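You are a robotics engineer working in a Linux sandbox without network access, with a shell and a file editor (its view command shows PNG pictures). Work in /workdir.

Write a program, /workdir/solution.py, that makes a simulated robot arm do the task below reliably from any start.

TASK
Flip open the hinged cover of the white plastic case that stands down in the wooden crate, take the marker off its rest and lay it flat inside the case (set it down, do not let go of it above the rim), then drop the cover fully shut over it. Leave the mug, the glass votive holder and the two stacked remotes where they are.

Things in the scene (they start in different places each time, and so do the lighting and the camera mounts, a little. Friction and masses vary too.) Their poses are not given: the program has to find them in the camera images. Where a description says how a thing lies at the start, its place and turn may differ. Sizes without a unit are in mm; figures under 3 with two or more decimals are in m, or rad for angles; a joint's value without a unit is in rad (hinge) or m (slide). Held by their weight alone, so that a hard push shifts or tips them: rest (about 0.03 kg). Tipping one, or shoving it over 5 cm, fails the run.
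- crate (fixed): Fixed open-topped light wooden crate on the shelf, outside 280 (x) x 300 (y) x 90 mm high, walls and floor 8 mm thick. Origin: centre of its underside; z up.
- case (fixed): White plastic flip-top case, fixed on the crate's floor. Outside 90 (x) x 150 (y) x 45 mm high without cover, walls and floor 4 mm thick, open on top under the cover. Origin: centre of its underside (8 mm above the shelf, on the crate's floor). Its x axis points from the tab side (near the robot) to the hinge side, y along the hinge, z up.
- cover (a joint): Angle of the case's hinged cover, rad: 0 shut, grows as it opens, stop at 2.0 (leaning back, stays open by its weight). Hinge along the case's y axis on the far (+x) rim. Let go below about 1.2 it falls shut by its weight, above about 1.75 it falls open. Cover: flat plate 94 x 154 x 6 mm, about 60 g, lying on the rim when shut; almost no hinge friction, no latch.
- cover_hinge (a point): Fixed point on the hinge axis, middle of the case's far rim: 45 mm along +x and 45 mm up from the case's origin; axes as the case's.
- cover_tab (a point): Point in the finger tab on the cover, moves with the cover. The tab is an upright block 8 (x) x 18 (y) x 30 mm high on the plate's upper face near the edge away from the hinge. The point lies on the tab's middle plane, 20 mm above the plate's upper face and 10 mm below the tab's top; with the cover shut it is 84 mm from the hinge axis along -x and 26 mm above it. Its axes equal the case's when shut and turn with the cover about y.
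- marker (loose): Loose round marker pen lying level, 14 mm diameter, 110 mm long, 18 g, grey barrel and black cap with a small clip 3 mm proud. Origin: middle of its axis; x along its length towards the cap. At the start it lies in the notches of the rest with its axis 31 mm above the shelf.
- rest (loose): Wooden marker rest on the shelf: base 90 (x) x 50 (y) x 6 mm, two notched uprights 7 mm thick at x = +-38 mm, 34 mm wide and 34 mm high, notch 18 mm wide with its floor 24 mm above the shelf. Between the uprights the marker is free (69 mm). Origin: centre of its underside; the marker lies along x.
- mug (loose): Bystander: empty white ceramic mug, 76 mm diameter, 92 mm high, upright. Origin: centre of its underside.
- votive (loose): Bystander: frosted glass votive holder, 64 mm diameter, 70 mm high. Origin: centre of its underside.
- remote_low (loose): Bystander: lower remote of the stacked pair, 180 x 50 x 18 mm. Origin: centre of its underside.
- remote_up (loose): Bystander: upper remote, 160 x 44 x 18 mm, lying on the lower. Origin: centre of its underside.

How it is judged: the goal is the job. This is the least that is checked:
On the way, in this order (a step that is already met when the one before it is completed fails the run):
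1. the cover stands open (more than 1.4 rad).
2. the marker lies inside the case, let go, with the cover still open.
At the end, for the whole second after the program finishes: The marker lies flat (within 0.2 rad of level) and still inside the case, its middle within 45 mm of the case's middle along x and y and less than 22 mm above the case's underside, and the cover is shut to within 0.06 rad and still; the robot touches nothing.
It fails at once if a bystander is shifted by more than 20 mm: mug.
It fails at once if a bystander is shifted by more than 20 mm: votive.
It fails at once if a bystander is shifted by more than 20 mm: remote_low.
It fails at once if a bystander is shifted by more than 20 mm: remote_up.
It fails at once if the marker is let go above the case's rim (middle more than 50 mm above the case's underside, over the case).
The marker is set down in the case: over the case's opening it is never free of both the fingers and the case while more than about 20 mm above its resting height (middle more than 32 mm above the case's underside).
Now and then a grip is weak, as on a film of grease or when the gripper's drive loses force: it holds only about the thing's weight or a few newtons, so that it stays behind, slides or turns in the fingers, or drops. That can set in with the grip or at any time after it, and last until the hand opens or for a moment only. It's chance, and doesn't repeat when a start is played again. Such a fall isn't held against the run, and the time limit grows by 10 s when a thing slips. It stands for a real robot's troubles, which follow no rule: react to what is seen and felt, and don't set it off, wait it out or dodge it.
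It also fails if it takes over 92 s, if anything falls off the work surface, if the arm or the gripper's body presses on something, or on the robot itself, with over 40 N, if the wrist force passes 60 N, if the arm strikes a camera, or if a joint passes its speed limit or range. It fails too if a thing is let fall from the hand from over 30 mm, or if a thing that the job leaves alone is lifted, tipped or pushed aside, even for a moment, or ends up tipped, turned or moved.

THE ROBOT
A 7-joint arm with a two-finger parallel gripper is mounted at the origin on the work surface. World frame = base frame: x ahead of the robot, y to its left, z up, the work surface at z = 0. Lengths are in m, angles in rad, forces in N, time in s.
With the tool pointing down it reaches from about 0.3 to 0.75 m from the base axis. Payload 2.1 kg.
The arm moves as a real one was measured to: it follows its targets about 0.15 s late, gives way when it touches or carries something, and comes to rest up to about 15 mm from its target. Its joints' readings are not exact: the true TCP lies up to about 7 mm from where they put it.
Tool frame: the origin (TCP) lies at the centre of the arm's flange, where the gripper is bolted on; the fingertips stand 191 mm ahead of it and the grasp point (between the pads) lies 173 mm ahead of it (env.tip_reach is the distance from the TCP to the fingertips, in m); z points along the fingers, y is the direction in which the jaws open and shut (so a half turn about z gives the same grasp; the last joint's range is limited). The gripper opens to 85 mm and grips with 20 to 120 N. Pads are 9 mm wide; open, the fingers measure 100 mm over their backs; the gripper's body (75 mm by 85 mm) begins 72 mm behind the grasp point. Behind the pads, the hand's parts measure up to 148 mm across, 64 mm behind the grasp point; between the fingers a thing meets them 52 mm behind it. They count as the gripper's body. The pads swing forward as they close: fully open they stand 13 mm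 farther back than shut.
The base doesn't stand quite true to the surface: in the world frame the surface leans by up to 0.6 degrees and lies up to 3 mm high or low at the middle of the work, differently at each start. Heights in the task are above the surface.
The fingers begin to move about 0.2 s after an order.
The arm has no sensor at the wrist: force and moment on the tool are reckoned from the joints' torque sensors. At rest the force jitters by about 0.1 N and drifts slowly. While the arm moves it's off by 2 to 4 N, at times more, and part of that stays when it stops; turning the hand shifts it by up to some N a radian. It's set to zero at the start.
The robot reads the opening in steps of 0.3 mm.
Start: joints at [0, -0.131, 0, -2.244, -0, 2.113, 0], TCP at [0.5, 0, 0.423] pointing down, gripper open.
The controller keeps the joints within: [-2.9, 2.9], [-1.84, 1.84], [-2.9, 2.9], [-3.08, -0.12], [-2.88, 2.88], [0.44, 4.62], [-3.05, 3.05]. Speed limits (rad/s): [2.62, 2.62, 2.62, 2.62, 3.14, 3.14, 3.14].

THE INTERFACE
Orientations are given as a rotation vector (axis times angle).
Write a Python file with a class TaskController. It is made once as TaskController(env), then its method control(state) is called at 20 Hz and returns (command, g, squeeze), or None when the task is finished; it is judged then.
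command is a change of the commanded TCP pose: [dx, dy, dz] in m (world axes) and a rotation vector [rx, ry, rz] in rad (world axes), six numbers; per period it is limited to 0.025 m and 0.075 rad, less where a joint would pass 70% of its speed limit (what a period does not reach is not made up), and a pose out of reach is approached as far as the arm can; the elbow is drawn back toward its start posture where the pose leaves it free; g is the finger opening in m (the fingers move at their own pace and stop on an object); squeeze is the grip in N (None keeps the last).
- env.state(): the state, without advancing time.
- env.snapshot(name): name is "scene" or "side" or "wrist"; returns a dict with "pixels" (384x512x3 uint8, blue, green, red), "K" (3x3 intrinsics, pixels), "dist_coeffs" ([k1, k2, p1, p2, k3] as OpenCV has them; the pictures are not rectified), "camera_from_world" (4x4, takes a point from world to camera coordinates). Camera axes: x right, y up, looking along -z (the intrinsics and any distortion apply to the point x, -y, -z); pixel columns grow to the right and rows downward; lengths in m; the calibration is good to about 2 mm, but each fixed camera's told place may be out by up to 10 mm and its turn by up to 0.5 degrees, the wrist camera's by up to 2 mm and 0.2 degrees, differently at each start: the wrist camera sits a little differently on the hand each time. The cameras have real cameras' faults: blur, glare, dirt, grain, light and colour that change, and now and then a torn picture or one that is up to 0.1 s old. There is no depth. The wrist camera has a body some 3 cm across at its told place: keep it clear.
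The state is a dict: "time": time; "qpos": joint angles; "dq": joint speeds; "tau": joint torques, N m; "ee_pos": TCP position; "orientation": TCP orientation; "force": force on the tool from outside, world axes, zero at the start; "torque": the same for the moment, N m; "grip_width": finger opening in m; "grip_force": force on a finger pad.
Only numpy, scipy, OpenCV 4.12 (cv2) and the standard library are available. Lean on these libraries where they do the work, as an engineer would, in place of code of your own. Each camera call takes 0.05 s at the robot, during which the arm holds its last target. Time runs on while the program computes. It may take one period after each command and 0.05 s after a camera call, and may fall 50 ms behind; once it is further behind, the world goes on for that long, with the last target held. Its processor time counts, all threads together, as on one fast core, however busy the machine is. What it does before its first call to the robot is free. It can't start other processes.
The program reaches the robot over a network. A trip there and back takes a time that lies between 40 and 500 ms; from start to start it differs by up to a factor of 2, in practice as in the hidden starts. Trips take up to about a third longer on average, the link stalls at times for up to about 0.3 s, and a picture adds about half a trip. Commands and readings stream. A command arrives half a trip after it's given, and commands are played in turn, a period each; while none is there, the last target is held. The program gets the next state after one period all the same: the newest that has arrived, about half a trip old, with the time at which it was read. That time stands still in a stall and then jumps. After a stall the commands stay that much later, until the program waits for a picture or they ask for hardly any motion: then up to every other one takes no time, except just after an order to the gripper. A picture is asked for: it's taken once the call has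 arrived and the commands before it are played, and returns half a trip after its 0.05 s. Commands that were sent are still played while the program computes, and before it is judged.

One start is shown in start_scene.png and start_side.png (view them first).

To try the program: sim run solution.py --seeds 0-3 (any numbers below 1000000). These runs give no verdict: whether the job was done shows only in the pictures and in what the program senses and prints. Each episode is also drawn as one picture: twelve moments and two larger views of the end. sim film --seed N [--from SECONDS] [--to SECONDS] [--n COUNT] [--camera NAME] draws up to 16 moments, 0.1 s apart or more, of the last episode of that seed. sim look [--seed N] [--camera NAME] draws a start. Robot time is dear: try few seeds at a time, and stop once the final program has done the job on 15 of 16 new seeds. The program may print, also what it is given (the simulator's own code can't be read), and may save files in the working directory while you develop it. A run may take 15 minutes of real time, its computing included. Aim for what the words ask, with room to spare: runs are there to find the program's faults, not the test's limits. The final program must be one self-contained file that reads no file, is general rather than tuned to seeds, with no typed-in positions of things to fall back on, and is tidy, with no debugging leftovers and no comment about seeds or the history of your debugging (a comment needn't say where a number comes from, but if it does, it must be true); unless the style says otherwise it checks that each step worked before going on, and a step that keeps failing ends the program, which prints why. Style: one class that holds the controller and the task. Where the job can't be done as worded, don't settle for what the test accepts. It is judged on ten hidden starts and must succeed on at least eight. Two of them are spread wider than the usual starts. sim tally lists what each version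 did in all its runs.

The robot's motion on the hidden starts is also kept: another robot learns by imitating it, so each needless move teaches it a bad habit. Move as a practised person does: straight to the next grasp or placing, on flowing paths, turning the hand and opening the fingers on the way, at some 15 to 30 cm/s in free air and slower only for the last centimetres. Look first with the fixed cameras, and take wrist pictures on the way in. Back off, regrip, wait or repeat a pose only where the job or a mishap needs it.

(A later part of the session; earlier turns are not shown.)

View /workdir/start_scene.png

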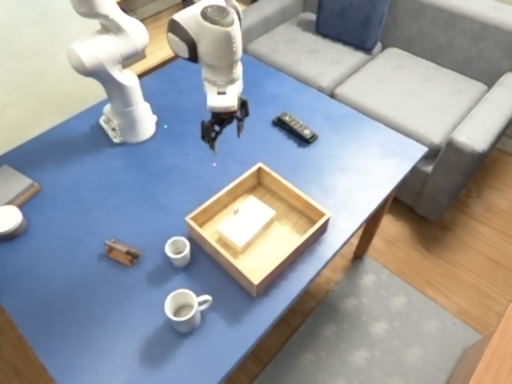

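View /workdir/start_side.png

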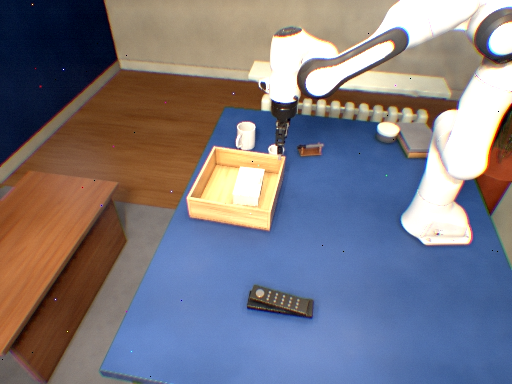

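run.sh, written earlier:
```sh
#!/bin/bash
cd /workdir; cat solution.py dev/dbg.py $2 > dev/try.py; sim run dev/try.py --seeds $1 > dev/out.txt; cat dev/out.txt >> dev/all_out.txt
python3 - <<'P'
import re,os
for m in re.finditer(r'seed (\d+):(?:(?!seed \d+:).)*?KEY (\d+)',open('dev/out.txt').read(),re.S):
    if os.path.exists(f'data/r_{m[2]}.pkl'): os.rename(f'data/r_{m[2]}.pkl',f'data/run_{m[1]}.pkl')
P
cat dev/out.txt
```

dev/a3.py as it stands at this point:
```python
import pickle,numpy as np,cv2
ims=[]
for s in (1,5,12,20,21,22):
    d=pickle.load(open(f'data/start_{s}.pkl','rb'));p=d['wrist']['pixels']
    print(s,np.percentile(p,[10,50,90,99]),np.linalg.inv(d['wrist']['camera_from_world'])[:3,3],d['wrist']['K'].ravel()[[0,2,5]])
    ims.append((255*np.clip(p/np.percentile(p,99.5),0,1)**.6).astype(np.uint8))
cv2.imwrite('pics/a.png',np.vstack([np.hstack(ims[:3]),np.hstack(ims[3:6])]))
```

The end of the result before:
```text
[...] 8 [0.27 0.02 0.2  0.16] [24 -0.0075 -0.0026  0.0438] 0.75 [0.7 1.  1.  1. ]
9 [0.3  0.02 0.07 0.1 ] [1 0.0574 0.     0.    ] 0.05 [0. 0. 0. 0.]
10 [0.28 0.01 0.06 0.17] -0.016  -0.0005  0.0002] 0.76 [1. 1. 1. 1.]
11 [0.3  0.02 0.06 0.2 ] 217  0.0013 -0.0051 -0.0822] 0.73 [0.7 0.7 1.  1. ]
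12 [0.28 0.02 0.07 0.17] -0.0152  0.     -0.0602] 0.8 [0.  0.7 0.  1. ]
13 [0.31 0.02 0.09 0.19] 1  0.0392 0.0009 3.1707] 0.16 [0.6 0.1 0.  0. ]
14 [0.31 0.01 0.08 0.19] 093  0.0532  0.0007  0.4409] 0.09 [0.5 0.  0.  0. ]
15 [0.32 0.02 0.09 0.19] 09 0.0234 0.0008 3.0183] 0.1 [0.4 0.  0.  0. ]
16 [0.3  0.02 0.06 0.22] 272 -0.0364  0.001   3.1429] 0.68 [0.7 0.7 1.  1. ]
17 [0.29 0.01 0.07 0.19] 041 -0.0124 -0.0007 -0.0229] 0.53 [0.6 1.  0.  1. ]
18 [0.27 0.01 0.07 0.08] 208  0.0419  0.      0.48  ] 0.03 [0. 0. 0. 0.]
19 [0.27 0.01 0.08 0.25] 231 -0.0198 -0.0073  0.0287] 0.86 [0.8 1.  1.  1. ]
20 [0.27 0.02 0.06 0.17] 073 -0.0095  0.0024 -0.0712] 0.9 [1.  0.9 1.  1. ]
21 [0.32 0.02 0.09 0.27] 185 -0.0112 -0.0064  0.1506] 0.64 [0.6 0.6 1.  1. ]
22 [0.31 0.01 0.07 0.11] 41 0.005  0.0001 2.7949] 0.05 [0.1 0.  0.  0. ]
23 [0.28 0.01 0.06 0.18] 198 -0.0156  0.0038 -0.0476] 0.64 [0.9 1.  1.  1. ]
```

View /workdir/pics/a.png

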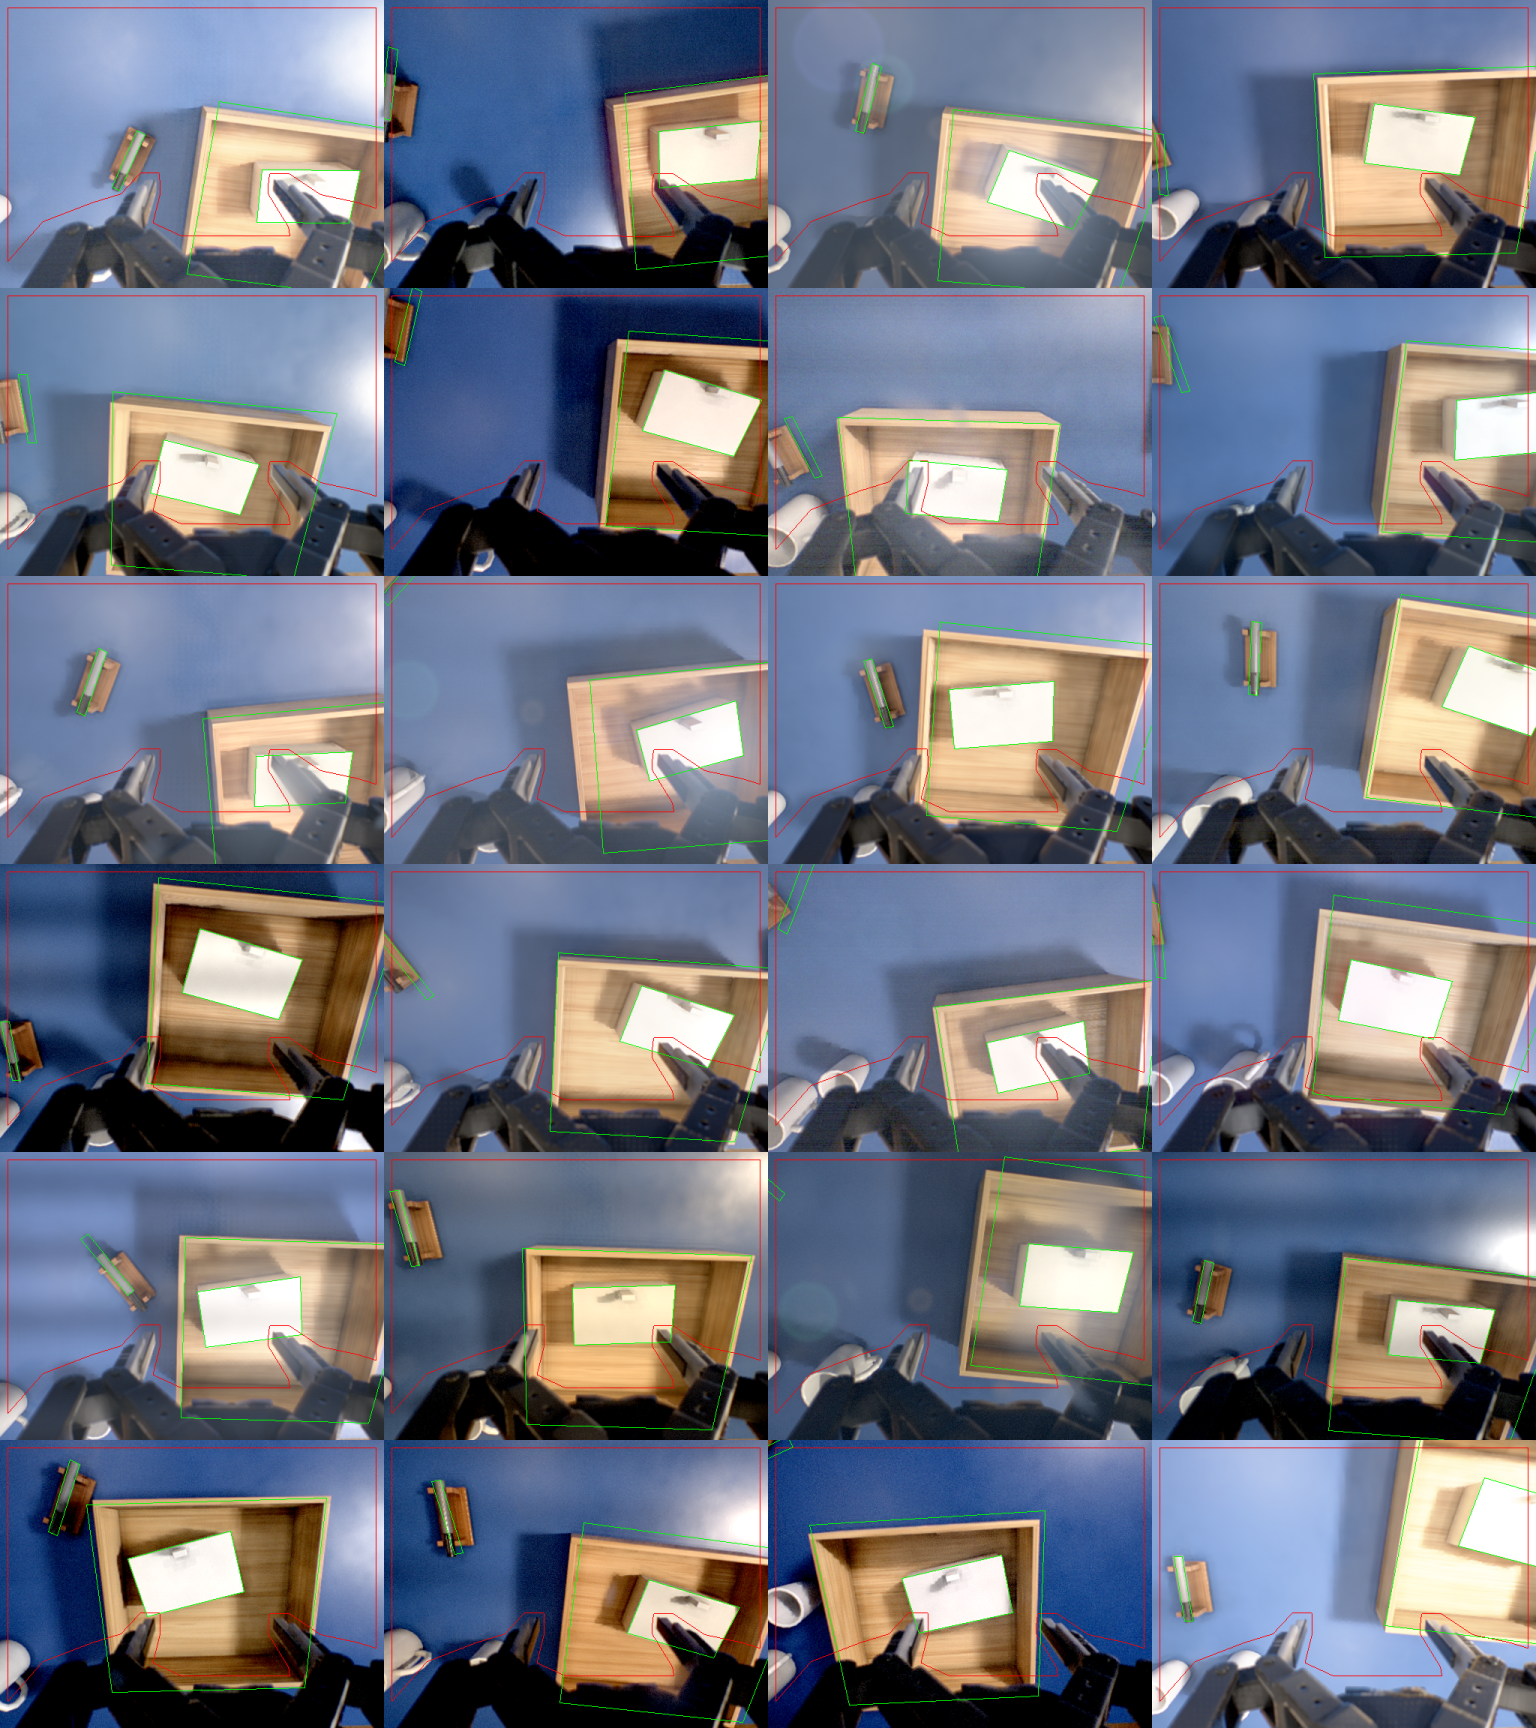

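```bash
cd /workdir; dev/run.sh 0-1
```

```text
seed 0: ran (22.24 s, 0.12 s of it while the program computed)
  peaks (forces smoothed over 0.04 s; joint_speed as a share of its limit): {'wrist_N': 13.66, 'joint_speed': 0.54}
  printed:
    KEY 42054545
    0.27 survey None 
    1.74 find_cover [ 0.6147  0.1733  0.0608 -0.0075] 
    2.69 descend None [-0.5962  1.493  -1.2596]
    3.29 grip True 0.0166
    5.64 release None 0.0386
    7.97 find_marker [ 0.5555 -0.1191  0.0319 -0.448 ] 
    9.06 descend None [-0.9356  0.2297 -0.1194]
    9.78 grip True 0.0113
    12.48 touch_down None [-7.4224  0.1461  7.3818]
    13.33 release None 0.0217
    17.09 descend None [ 0.4686 -0.6682 -1.2593]
    17.74 grip True 0.0169
    20.09 release None 0.0327
    20.91 find_cover [ 0.6146  0.1715  0.0606 -0.0128] 
    True True
    Done: the marker lies in the shut case.
seed 1: ran (26.45 s, 0.06 s of it while the program computed)
  peaks (forces smoothed over 0.04 s; joint_speed as a share of its limit): {'wrist_N': 19.62, 'joint_speed': 0.43}
  printed:
    KEY 43575141
    0.34 survey None 
    1.88 find_cover [0.5463 0.1961 0.0556 0.1119] 
    4.03 descend None [ 2.7918  0.2526 -0.2237]
    4.67 grip True 0.0169
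    7.08 release None 0.0386
    10.51 find_marker [ 0.4639 -0.3072  0.0273 -0.2944] 
    11.57 descend None [-1.4118  1.0967  1.164 ]
    12.42 grip True 0.0116
    16.35 touch_down None [-6.8779  0.6037  3.9499]
    17.52 release None 0.0248
    21.24 descend None [-1.4772 -1.0996 -0.5671]
    21.85 grip True 0.0166
    24.25 release None 0.0386
    25.09 find_cover [0.5463 0.1951 0.0547 0.1098] 
    True True
    Done: the marker lies in the shut case.
seed 0 drawn, picture: /workdir/pics/film_27_0.png
seed 1 drawn, picture: /workdir/pics/film_27_1.png
2 run
```

```bash
cd /workdir; cat > dev/plot.py <<'E'
import sys,pickle,numpy as np,cv2
np.set_printoptions(precision=1,suppress=True,linewidth=200)
d=pickle.load(open(f'data/run_{sys.argv[1]}.pkl','rb'))
if len(sys.argv)>2:
    a,b=map(float,sys.argv[2:4]); k=int(sys.argv[4]) if len(sys.argv)>4 else 2
    for st,plan,bias,hand,j in d['log'][::k]:
        if a<=st['time']<=b: print('%.2f'%st['time'],'plan',plan[:3]*1e3,'err',(hand-plan)*1e3,'bias',bias[:3]*1e3,'F',st['force'],'w %.1f %.0f'%(st['grip_width']*1e3,st['grip_force']))
else:
    ims=[]
    for sh,st,w in d['shots'][2:]:
        p=sh['pixels']; im=(255*np.clip(p/np.percentile(p,99.5),0,1)**.7).astype(np.uint8); cv2.putText(im,'%.1f'%st['time'],(5,20),0,.6,(0,255,255)); ims.append(im)
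    while len(ims)%3: ims.append(0*ims[0])
    cv2.imwrite('pics/a.png',np.vstack([np.hstack(ims[i:i+3]) for i in range(0,len(ims),3)]))
E
python3 dev/plot.py 0; python3 dev/plot.py 1 1.5 7.3;  python3 dev/plot.py 1 14 18 1
```

View /workdir/pics/a.png

View /workdir/pics/film_27_0.png

```text
1.50 plan [496.4 193.2 129. ] err [-8.6 -8.4 43.7 15.8 10.3  3.5] bias [7.4 0.1 0. ] F [0.7 2.7 0.4] w 84.9 0
1.59 plan [497.4 193.1 128.7] err [ 1.4  0.  -6.3 13.  18.8 11.9] bias [7.2 0.2 1.4] F [ 1.3  3.5 -1.7] w 84.9 0
1.98 plan [504.4 192.1 121.7] err [-2.7  2.3  3.5 18.5 12.2 13.3] bias [ 5.8 -0.2  2.7] F [0.9 1.9 0.9] w 84.9 0
2.06 plan [507.6 191.7 107.3] err [-5.4  3.4 18.6 21.8 10.7 13.6] bias [ 4.7 -0.8  3.2] F [0.7 1.4 0.5] w 84.9 0
2.17 plan [507.6 191.7  92.3] err [-5.3  3.5 33.7 21.8 10.4 13.5] bias [ 4.6 -1.3  3.2] F [-0.   1.4 -0.8] w 84.9 0
2.27 plan [507.6 191.7  77.4] err [-4.4  1.6 48.6 18.6 10.3 12.7] bias [ 4.6 -1.4  3.2] F [0.7 2.3 0.5] w 74.2 0
2.38 plan [507.6 191.7  67.1] err [-3.3 -1.4 53.9 14.8 13.2 10.7] bias [ 4.9 -0.9  3.2] F [0.7 2.8 1.4] w 59.2 0
2.47 plan [507.6 191.7  65.6] err [-2.2 -2.6 43.7 13.8 16.9 10.4] bias [ 5.6 -0.2  3.2] F [0.1 0.2 0.8] w 45.4 0
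2.58 plan [507.6 191.7  65.6] err [-2.  -2.3 24.  15.7 21.8 11.2] bias [6.  0.3 3.2] F [0.8 2.3 0.2] w 40.0 0
2.67 plan [507.6 191.7  65.6] err [-1.9 -1.4  8.3 17.  24.7 11.9] bias [6.3 0.4 3.2] F [ 0.3  0.5 -0.6] w 40.0 0
2.77 plan [507.6 191.7  65.6] err [-1.3 -0.3 -1.6 17.7 24.5 13.1] bias [6.6 0.4 3.3] F [ 0.3  1.6 -1.3] w 40.0 0
2.87 plan [507.6 191.7  65.6] err [-0.4  0.6 -2.7 18.3 21.8 13.1] bias [6.6 0.2 4.3] F [-0.3  1.6 -0.1] w 40.0 0
2.98 plan [507.6 191.7  65.6] err [ 2.2  1.8 -0.7 18.9 16.5 13.3] bias [ 5.9 -0.3  4.3] F [-1.   1.5 -0. ] w 40.0 0
3.08 plan [507.6 191.7  65.6] err [ 3.3  1.9  0.1 18.8 14.3 12.8] bias [ 5.  -0.8  4. ] F [-0.4  1.7  0.7] w 40.0 0
3.17 plan [507.6 191.7  65.6] err [ 3.6  1.5  0.1 18.4 14.  11.9] bias [ 4.3 -1.   4. ] F [-0.2  2.  -0. ] w 40.0 0
3.26 plan [507.6 191.7  65.6] err [ 3.7  1.1  0.  18.  13.9 11.1] bias [ 3.6 -1.1  4.1] F [ 0.4  2.  -0. ] w 40.0 0
3.37 plan [507.6 191.7  65.6] err [ 3.8  0.7 -0.  17.9 13.8 10.1] bias [ 2.9 -1.3  4.1] F [-0.6  2.5  0.4] w 40.0 0
3.47 plan [507.6 191.7  65.6] err [ 3.8  0.6 -0.1 17.9 13.7  9.3] bias [ 2.1 -1.4  4.1] F [-0.4  2.2  0.6] w 40.0 0
3.58 plan [507.6 191.7  65.6] err [ 3.8  0.5 -0.1 18.2 13.6  8.5] bias [ 1.3 -1.5  4.2] F [0.3 2.7 0.3] w 40.0 0
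3.67 plan [507.6 191.7  65.6] err [ 3.8  0.5 -0.1 18.6 13.5  7.8] bias [ 0.5 -1.6  4.2] F [ 0.1  2.6 -0. ] w 40.0 0
3.77 plan [507.6 191.7  65.6] err [ 3.8  0.6 -0.1 19.  13.3  7.1] bias [-0.2 -1.7  4.2] F [-0.   3.3 -0.9] w 40.0 0
3.86 plan [507.6 191.7  65.6] err [ 3.8  0.6 -0.1 19.4 13.2  6.5] bias [-0.9 -1.8  4.2] F [ 0.   3.3 -0.7] w 40.0 0
3.98 plan [507.6 191.7  65.6] err [ 3.2  0.4 -0.2 19.8 13.6  5.5] bias [-1.5 -1.9  4.3] F [ 0.   3.  -0.1] w 40.0 0
4.04 plan [507.6 191.7  65.6] err [ 2.6  0.2 -0.2 20.1 14.   4.9] bias [-1.5 -1.9  4.3] F [-0.2  3.4 -0.6] w 40.0 0
4.17 plan [507.6 191.7  65.6] err [ 1.6 -0.2 -0.2 20.5 14.5  3.8] bias [-1.5 -1.9  4.3] F [ 0.4  3.4 -1.1] w 40.0 0
4.27 plan [507.6 191.7  65.6] err [ 0.9 -0.5 -0.  20.9 14.8  3. ] bias [-1.5 -1.9  4.3] F [ 0.5  2.7 -1.1] w 40.0 0
4.36 plan [507.6 191.7  65.6] err [ 0.5 -0.7  0.1 21.1 14.8  2.4] bias [-1.5 -1.9  4.3] F [-0.2  3.4 -1.7] w 40.0 0
4.47 plan [507.6 191.7  65.6] err [ 0.4 -0.9  0.3 21.2 14.5  1.7] bias [-1.5 -1.9  4.3] F [-0.4  2.7 -1.9] w 26.5 0
4.57 plan [507.6 191.7  65.6] err [-0.   2.7  1.  22.4 11.6  3.8] bias [-1.5 -1.9  4.3] F [ 2.   4.1 -2.6] w 16.9 24
4.67 plan [507.6 191.7  65.7] err [ 0.   2.6  0.9 21.9 11.6  3.6] bias [-1.5 -1.9  4.3] F [ 0.6  5.5 -1.8] w 16.9 24
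4.77 plan [507.9 191.7  66.8] err [-0.4  2.6 -0.2 21.9 11.6  3.5] bias [-1.5 -1.9  4.3] F [ 0.9  5.5 -1.8] w 16.9 24
4.88 plan [509.3 191.9  70.8] err [-1.8  2.5 -4.2 22.  11.6  3.4] bias [-1.5 -1.9  4.3] F [ 1.3  5.1 -1.4] w 16.9 24
4.97 plan [512.6 192.3  78.2] err [ -5.    2.1 -11.7  22.2  11.5   3. ] bias [-1.5 -1.9  4.3] F [ 1.2  4.8 -1.7] w 16.9 24
5.08 plan [518.5 192.9  88.6] err [-10.9   1.4 -22.   22.4  11.4   2.6] bias [-1.5 -1.9  4.3] F [ 1.2  5.  -1.7] w 16.9 24
5.17 plan [527.4 193.9  99.8] err [-19.3   0.5 -32.3  22.4   9.5   2.6] bias [-1.5 -1.9  4.3] F [-0.7  5.3 -1.7] w 16.9 24
5.27 plan [538.4 195.2 109.8] err [-29.3  -0.6 -39.9  22.2   5.6   2.9] bias [-1.5 -1.9  4.3] F [-2.7  6.  -3.4] w 16.9 24
5.38 plan [551.  196.6 117.8] err [-38.8  -1.8 -40.9  21.2  -0.9   3.2] bias [-1.5 -1.9  4.3] F [-3.6  3.9 -3.3] w 16.9 24
5.47 plan [564.8 198.1 123.5] err [-44.8  -2.8 -33.9  18.   -8.7   3.3] bias [-1.5 -1.9  4.3] F [-1.7  3.7 -5.2] w 16.9 24
5.58 plan [579.3 199.8 126.7] err [-45.2  -3.3 -22.2  11.8 -24.8   5.2] bias [-1.5 -1.9  4.3] F [ 4.6  4.1 -9.3] w 16.9 23
5.67 plan [594.1 201.4 127.5] err [-45.5  -3.8 -13.    5.3 -39.2   7.5] bias [-1.5 -1.9  4.3] F [  3.5   6.5 -10.1] w 16.9 22
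5.78 plan [608.9 203.1 125.7] err [-51.   -4.8  -6.9   1.1 -33.    5.6] bias [-1.5 -1.9  4.3] F [ 1.   3.3 -9.1] w 16.9 22
5.87 plan [622.5 204.6 121.6] err [-54.8  -5.6   0.4  -3.3 -28.1   4. ] bias [-1.5 -1.9  4.3] F [-0.9  3.  -9.8] w 16.9 22
5.95 plan [633.3 205.8 116.6] err [-55.4  -6.1   7.5  -6.7 -24.6   2.7] bias [-1.5 -1.9  4.3] F [-2.6  3.9 -8.3] w 16.9 21
6.05 plan [640.2 206.6 112.3] err [-49.6  -5.9  12.6  -8.6 -20.9   1.1] bias [-1.5 -1.9  4.3] F [-0.7  2.2 -5.3] w 16.9 21
6.17 plan [643.6 207.  109.9] err [-36.6  -5.   13.3  -9.5 -18.   -0.8] bias [-1.5 -1.9  4.3] F [-3.7  1.9 -3.3] w 16.9 21
6.28 plan [644.5 207.1 109.1] err [-25.1  -4.1  10.6  -9.8 -17.2  -2.1] bias [-1.5 -1.9  4.3] F [-3.1  1.6 -2.8] w 16.9 21
6.37 plan [644.6 207.1 109.1] err [-15.6  -3.3   6.6 -10.  -17.1  -3. ] bias [-1.5 -1.9  4.3] F [-1.8  0.5 -1.5] w 16.9 21
6.47 plan [644.6 207.1 109.1] err [ -8.1  -2.6   2.4 -10.1 -16.2  -3.9] bias [-1.5 -1.9  4.3] F [ 0.9  0.9 -1.3] w 16.9 22
6.58 plan [644.6 207.1 109.1] err [ -4.9  -2.4   0.4 -10.1 -14.3  -4.7] bias [-1.5 -1.9  4.3] F [ 0.5  2.  -0.8] w 16.9 22
6.66 plan [644.6 207.1 109.1] err [ -4.4  -2.3   0.  -10.1 -12.2  -5.2] bias [-1.5 -1.9  4.3] F [-0.   1.5 -0.4] w 16.9 22
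6.78 plan [644.6 207.1 109.1] err [ -4.8  -2.5   0.3 -10.1 -10.   -5.7] bias [-1.5 -1.9  4.3] F [-0.6  1.9 -0.4] w 16.9 22
6.87 plan [644.6 207.1 109.1] err [ -4.8  -2.5   0.3 -10.1  -9.9  -5.8] bias [-1.5 -1.9  4.3] F [-0.4  2.2 -0.5] w 16.9 22
6.97 plan [644.6 207.1 109.1] err [ -4.6  -2.5   0.5 -10.1 -10.3  -5.7] bias [-1.5 -1.9  4.3] F [2.5 2.  0.6] w 22.8 0
7.08 plan [644.6 207.1 109.6] err [ -2.4  -1.9   2.1 -10.  -15.   -4.8] bias [-1.  -1.5  3.8] F [ 1.2 -0.1 -0.3] w 38.6 0
7.16 plan [644.6 207.1 119.4] err [ -1.6  -1.6  -6.8 -10.  -16.9  -4.4] bias [-0.6 -1.1  2.7] F [ 0.1  0.3 -0.4] w 40.0 0
7.26 plan [644.6 207.1 135.4] err [ -1.6  -1.6 -22.8  -9.9 -16.9  -4.4] bias [-0.4 -0.8  2.1] F [-0.3  0.2 -0.4] w 40.0 0
14.03 plan [ 492.8 -119.6  125. ] err [-16.8 -99.6  -5.6 284.5  23.1  17.5] bias [-6.7  2.7  4.5] F [-1.7 -1.1 -0.1] w 11.6 30
14.10 plan [ 495.1 -104.8  125. ] err [-16.3 -93.9  -5.  279.2  27.1  15.6] bias [-6.7  2.7  4.7] F [-1.2 -1.6 -1.4] w 11.6 30
14.14 plan [497.4 -90.  125. ] err [-16.9 -95.6  -4.4 287.5  28.7  14.1] bias [-6.7  2.7  4.9] F [-0.2 -0.1 -0. ] w 11.6 30
14.20 plan [499.6 -75.1 125. ] err [-16.8 -92.1  -3.1 284.2  29.9  11.8] bias [-6.7  2.7  5. ] F [ 0.   0.6 -0. ] w 11.6 30
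14.25 plan [501.9 -60.3 125. ] err [-17.1 -91.3  -1.7 285.5  30.    9.9] bias [-6.7  2.7  5. ] F [-1.6 -2.   1.2] w 11.6 30
14.30 plan [504.2 -45.5 125. ] err [-17.5 -90.8  -0.4 286.4  29.7   8.1] bias [-6.7  2.7  4.9] F [-0.9 -1.6 -2.1] w 11.6 30
14.33 plan [506.5 -30.7 125. ] err [-18.7 -95.6   0.4 298.1  29.4   7. ] bias [-6.7  2.7  4.7] F [-1.1 -1.2  1.5] w 11.6 30
14.40 plan [508.8 -15.8 125. ] err [-18.9 -90.5   1.8 287.1  28.9   4.7] bias [-6.7  2.7  4.4] F [-1.9  0.3  0.5] w 11.6 30
14.45 plan [511.1  -1.  125. ] err [-19.7 -90.5   2.4 287.2  28.7   2.9] bias [-6.7  2.7  4. ] F [-2.2  0.3 -1. ] w 11.6 30
14.50 plan [513.4  13.8 125. ] err [-20.5 -90.6   2.8 287.2  28.6   1. ] bias [-6.7  2.7  3.6] F [-1.8  0.6 -1.2] w 11.6 30
14.54 plan [515.6  28.6 125. ] err [-21.5 -93.1   3.  293.   28.5  -0.5] bias [-6.7  2.7  3.3] F [-0.7  0.9 -0.2] w 11.6 30
14.58 plan [517.9  43.5 125. ] err [-22.4 -95.6   3.1 298.8  28.4  -2.1] bias [-6.7  2.7  3. ] F [-0.5  0.4  0.1] w 11.6 30
14.62 plan [520.2  58.3 125. ] err [ -23.7 -100.5    3.1  310.2   28.    -3.1] bias [-6.7  2.7  2.7] F [-2.4 -0.4 -1.4] w 11.6 30
14.67 plan [522.5  73.1 125. ] err [ -24.6 -100.5    3.2  310.2   26.9   -4.4] bias [-6.6  2.7  2.4] F [-1.4 -0.7 -0.5] w 11.6 30
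14.74 plan [524.8  87.9 125. ] err [-25.5 -93.2   3.4 292.9  24.1  -5.7] bias [-6.6  2.7  2. ] F [-1.  -0.5 -0.8] w 11.6 30
14.79 plan [527.  102.3 125. ] err [-27.1 -93.    3.6 292.1  21.7  -5.9] bias [-6.6  2.7  1.6] F [-0.7 -0.7 -0.1] w 11.6 30
14.84 plan [529.1 116.2 125. ] err [-28.7 -92.4   3.9 290.   19.   -5.8] bias [-6.6  2.7  1.2] F [-2.   1.4 -0.9] w 11.6 30
14.90 plan [531.2 129.3 125. ] err [-29.9 -88.8   4.3 280.3  16.1  -5.4] bias [-6.6  2.7  0.7] F [-2.9  1.  -0.5] w 11.6 30
14.95 plan [533.  141.5 125. ] err [-30.5 -86.6   4.7 274.2  13.9  -4.8] bias [-6.5  2.7  0.2] F [-1.7 -0.9 -0.6] w 11.6 30
14.99 plan [534.7 152.5 125. ] err [-30.8 -85.7   5.1 271.1  12.2  -3.8] bias [-6.5  2.7 -0.4] F [-1.7 -1.6 -0.2] w 11.6 30
15.05 plan [536.2 162.3 125. ] err [-29.8 -78.7   5.3 253.8  10.3  -1.9] bias [-6.5  2.7 -0.9] F [-3.9  1.  -0.1] w 11.6 30
15.08 plan [537.5 170.7 125. ] err [-29.5 -77.6   5.3 250.7   9.5  -0.7] bias [-6.4  2.7 -1.4] F [-2.6 -1.4 -0. ] w 11.6 30
15.15 plan [538.6 177.8 125. ] err [-27.4 -65.9   4.9 222.6   8.7   1.7] bias [-6.4  2.7 -1.8] F [-3.9 -0.4 -0.6] w 11.6 30
15.18 plan [539.5 183.5 124.6] err [-27.1 -64.7   5.  219.6   8.6   2.5] bias [-6.4  2.7 -2.1] F [-0.8  0.4 -1. ] w 11.6 30
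15.25 plan [540.2 187.9 121.8] err [-24.1 -49.5   6.6 183.2   8.8   4.8] bias [-6.3  2.7 -2.3] F [-1.9  0.6 -1.5] w 11.6 30
15.28 plan [540.7 191.2 115.7] err [-23.1 -44.7  12.1 171.2   9.1   5.7] bias [-6.2  2.7 -2.4] F [-3.5  2.  -0.1] w 11.6 30
15.33 plan [541.  193.3 108.3] err [-21.1 -35.7  18.3 148.8   9.6   7. ] bias [-6.1  2.7 -2.4] F [-2.8 -0.3 -0.6] w 11.6 30
15.38 plan [541.2 194.6 101. ] err [-19.2 -27.1  24.5 126.8  10.5   8.1] bias [-5.8  2.7 -2.4] F [-2.1  0.4 -0.9] w 11.6 30
15.44 plan [541.3 195.3  93.7] err [-16.9 -17.8  30.6 102.6  11.7   9.2] bias [-5.4  2.7 -2.4] F [-1.1  1.1  0.6] w 11.6 30
15.49 plan [541.4 195.5  85.9] err [-15.1 -10.9  37.2  84.2  12.8   9.8] bias [-4.8  2.7 -2.4] F [-2.7  0.6 -0.2] w 11.6 30
15.53 plan [541.4 195.5  77.3] err [-14.   -6.1  44.7  70.7  13.6   9.6] bias [-3.8  2.7 -2.4] F [-2.8  2.  -0.4] w 11.6 30
15.53 plan [541.4 195.5  68.6] err [-14.   -6.1  53.3  70.7  13.6   9.6] bias [-3.   2.6 -2.4] F [-2.8  2.  -0.4] w 11.6 30
15.63 plan [541.4 195.5  60.2] err [-14.2   0.6  55.3  46.1  12.6   1.2] bias [-1.6  2.6 -2.4] F [-3.1  0.3  0.9] w 11.6 30
15.68 plan [541.4 195.5  51.9] err [-15.6   1.4  57.9  37.5  10.5  -7.4] bias [-0.2  2.6 -2.4] F [-3.1  3.3  0.9] w 11.6 30
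15.75 plan [541.4 195.5  43.5] err [-16.6   1.5  56.8  29.3   8.5 -15.6] bias [ 1.   2.4 -2.4] F [-4.1  3.2  0.9] w 11.6 30
15.80 plan [541.4 195.5  35.2] err [-16.6   1.1  57.8  25.4   8.1 -19.2] bias [ 1.7  2.3 -2.4] F [-3.3  1.3  0.3] w 11.6 30
15.85 plan [541.4 195.5  27.1] err [-16.    0.7  58.4  22.5   8.  -21. ] bias [ 2.1  2.2 -2.4] F [-4.2  1.6  0.9] w 11.6 30
15.90 plan [541.4 195.5  21.2] err [-15.2   0.2  56.5  20.4   8.1 -21.8] bias [ 2.4  2.3 -2.4] F [-4.   2.4 -1.6] w 11.6 30
15.93 plan [541.4 195.5  18.7] err [-14.6  -0.1  53.6  19.3   8.2 -22.1] bias [ 2.6  2.4 -2.4] F [-3.7  1.2  2.4] w 11.6 30
15.99 plan [541.4 195.5  18.2] err [-13.6  -0.5  44.4  17.6   8.4 -22.5] bias [ 3.   2.5 -2.4] F [-4.2  0.3  1.1] w 11.6 30
16.05 plan [541.4 195.5  17.6] err [-12.3  -0.6  35.1  16.6   8.7 -22.8] bias [ 3.5  2.6 -2.4] F [-3.4  1.8  1.2] w 11.6 30
16.08 plan [541.4 195.5  16.8] err [-11.6  -0.7  30.2  16.2   8.9 -23. ] bias [ 4.4  2.7 -2.4] F [-2.3  0.   1.3] w 11.6 30
16.15 plan [541.4 195.5  15.7] err [-10.4  -0.6  20.   16.    9.3 -23.5] bias [ 5.5  2.7 -2.4] F [-3.   0.4 -1. ] w 11.6 30
16.19 plan [541.4 195.5  14.5] err [ -9.7  -0.5  14.3  16.    9.5 -24. ] bias [ 6.7  2.7 -2.4] F [-4.1  1.4  0.5] w 11.6 30
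16.23 plan [541.4 195.5  13.1] err [ -9.2  -0.4   9.3  16.    9.9 -24.5] bias [ 7.5  2.7 -2.4] F [-3.2  1.6  0.4] w 11.6 30
16.30 plan [541.4 195.5  11.7] err [ -8.2   0.2   2.9  16.   10.7 -25.2] bias [ 7.5  2.7 -2.4] F [-3.2  2.2 -0.9] w 11.6 30
16.35 plan [541.4 195.5  11.7] err [ -0.5   0.9   0.8  16.8   4.3 -18.3] bias [ 7.5  2.7 -2.4] F [-18.8  -4.2  20.5] w 11.6 50
17.12 plan [541.4 195.5  11.7] err [ -0.5   0.9   0.8  16.8   4.3 -18.3] bias [ 7.5  2.7 -2.4] F [-6.8  0.7  6.1] w 11.6 35
17.15 plan [541.4 195.5  11.7] err [ -0.5   0.9   0.8  16.8   4.3 -18.3] bias [ 7.5  2.7 -2.4] F [-6.8  0.8  6.1] w 11.6 35
17.22 plan [541.4 195.5  11.7] err [ -0.5   0.9   0.8  16.8   4.3 -18.3] bias [ 7.5  2.7 -2.4] F [-7.   0.8  6.2] w 11.6 35
17.27 plan [541.4 195.5  11.7] err [ -0.5   0.9   0.8  16.8   4.3 -18.3] bias [ 7.5  2.7 -2.4] F [-7.   0.9  6.3] w 11.6 35
17.32 plan [541.4 195.5  11.7] err [ -0.5   0.9   0.8  16.8   4.2 -18.3] bias [ 7.5  2.7 -2.4] F [-6.9  1.   6.2] w 11.6 35
17.37 plan [541.4 195.5  11.7] err [ -0.5   0.9   0.8  16.9   4.1 -18.3] bias [ 7.5  2.7 -2.4] F [-6.7  0.9  6.1] w 11.6 35
17.42 plan [541.4 195.5  11.7] err [ -0.5   0.9   0.8  17.1   3.7 -18.2] bias [ 7.5  2.7 -2.4] F [-7.4  1.1  6.8] w 11.6 35
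17.48 plan [541.4 195.5  11.7] err [ -0.8   0.9   0.6  17.7   2.8 -19. ] bias [ 7.5  2.7 -2.4] F [-14.5  -0.6  14.9] w 18.6 7
17.52 plan [541.4 195.5  12.1] err [ -3.2   0.6   0.2  19.    0.6 -26. ] bias [ 8.2  2.6 -2.5] F [-18.7  -2.   17.7] w 24.8 9
17.52 plan [541.4 195.5  14.2] err [ -3.2   0.6  -2.   19.    0.6 -26. ] bias [ 8.7  2.5 -2.6] F [-18.7  -2.   17.7] w 24.8 9
17.62 plan [541.4 195.5  19.6] err [ -2.5   1.2  -7.   20.7  -1.  -23.3] bias [ 8.9  2.3 -2.7] F [-3.4  2.7  0.3] w 27.9 0
17.68 plan [541.4 195.5  28.5] err [ -1.3   0.7 -16.5  19.7  -1.4 -20.7] bias [ 8.9  2.3 -2.7] F [-8.9  4.7  9.9] w 27.9 6
17.71 plan [541.4 195.5  40.3] err [ -1.2   1.  -28.2  20.   -1.5 -20.4] bias [ 8.9  2.2 -2.7] F [-8.1  0.9  4.3] w 27.9 2
17.77 plan [541.4 195.5  53.5] err [ -1.2   0.9 -41.5  20.3  -2.2 -20.3] bias [ 8.9  2.1 -2.7] F [-8.1  2.4  7.2] w 27.9 4
17.82 plan [541.4 195.5  66.8] err [ -1.1   0.9 -54.8  20.6  -2.8 -20.1] bias [ 9.   2.  -2.7] F [-8.7  2.9  7.4] w 27.9 4
17.86 plan [541.4 195.5  80.2] err [ -1.    0.9 -68.1  20.8  -3.1 -19.9] bias [ 9.1  1.9 -2.7] F [-9.1  3.1  7. ] w 27.9 3
17.93 plan [541.4 195.5  93.5] err [ -0.6   0.9 -81.2  21.   -3.7 -19. ] bias [ 9.2  1.8 -2.7] F [-5.   2.8 -0.5] w 27.9 0
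17.97 plan [541.4 195.5 106.9] err [  1.2   0.9 -93.4  20.2  -3.9 -15.9] bias [ 8.9  1.8 -2.7] F [-5.1  2.4 -2.5] w 27.9 0
```

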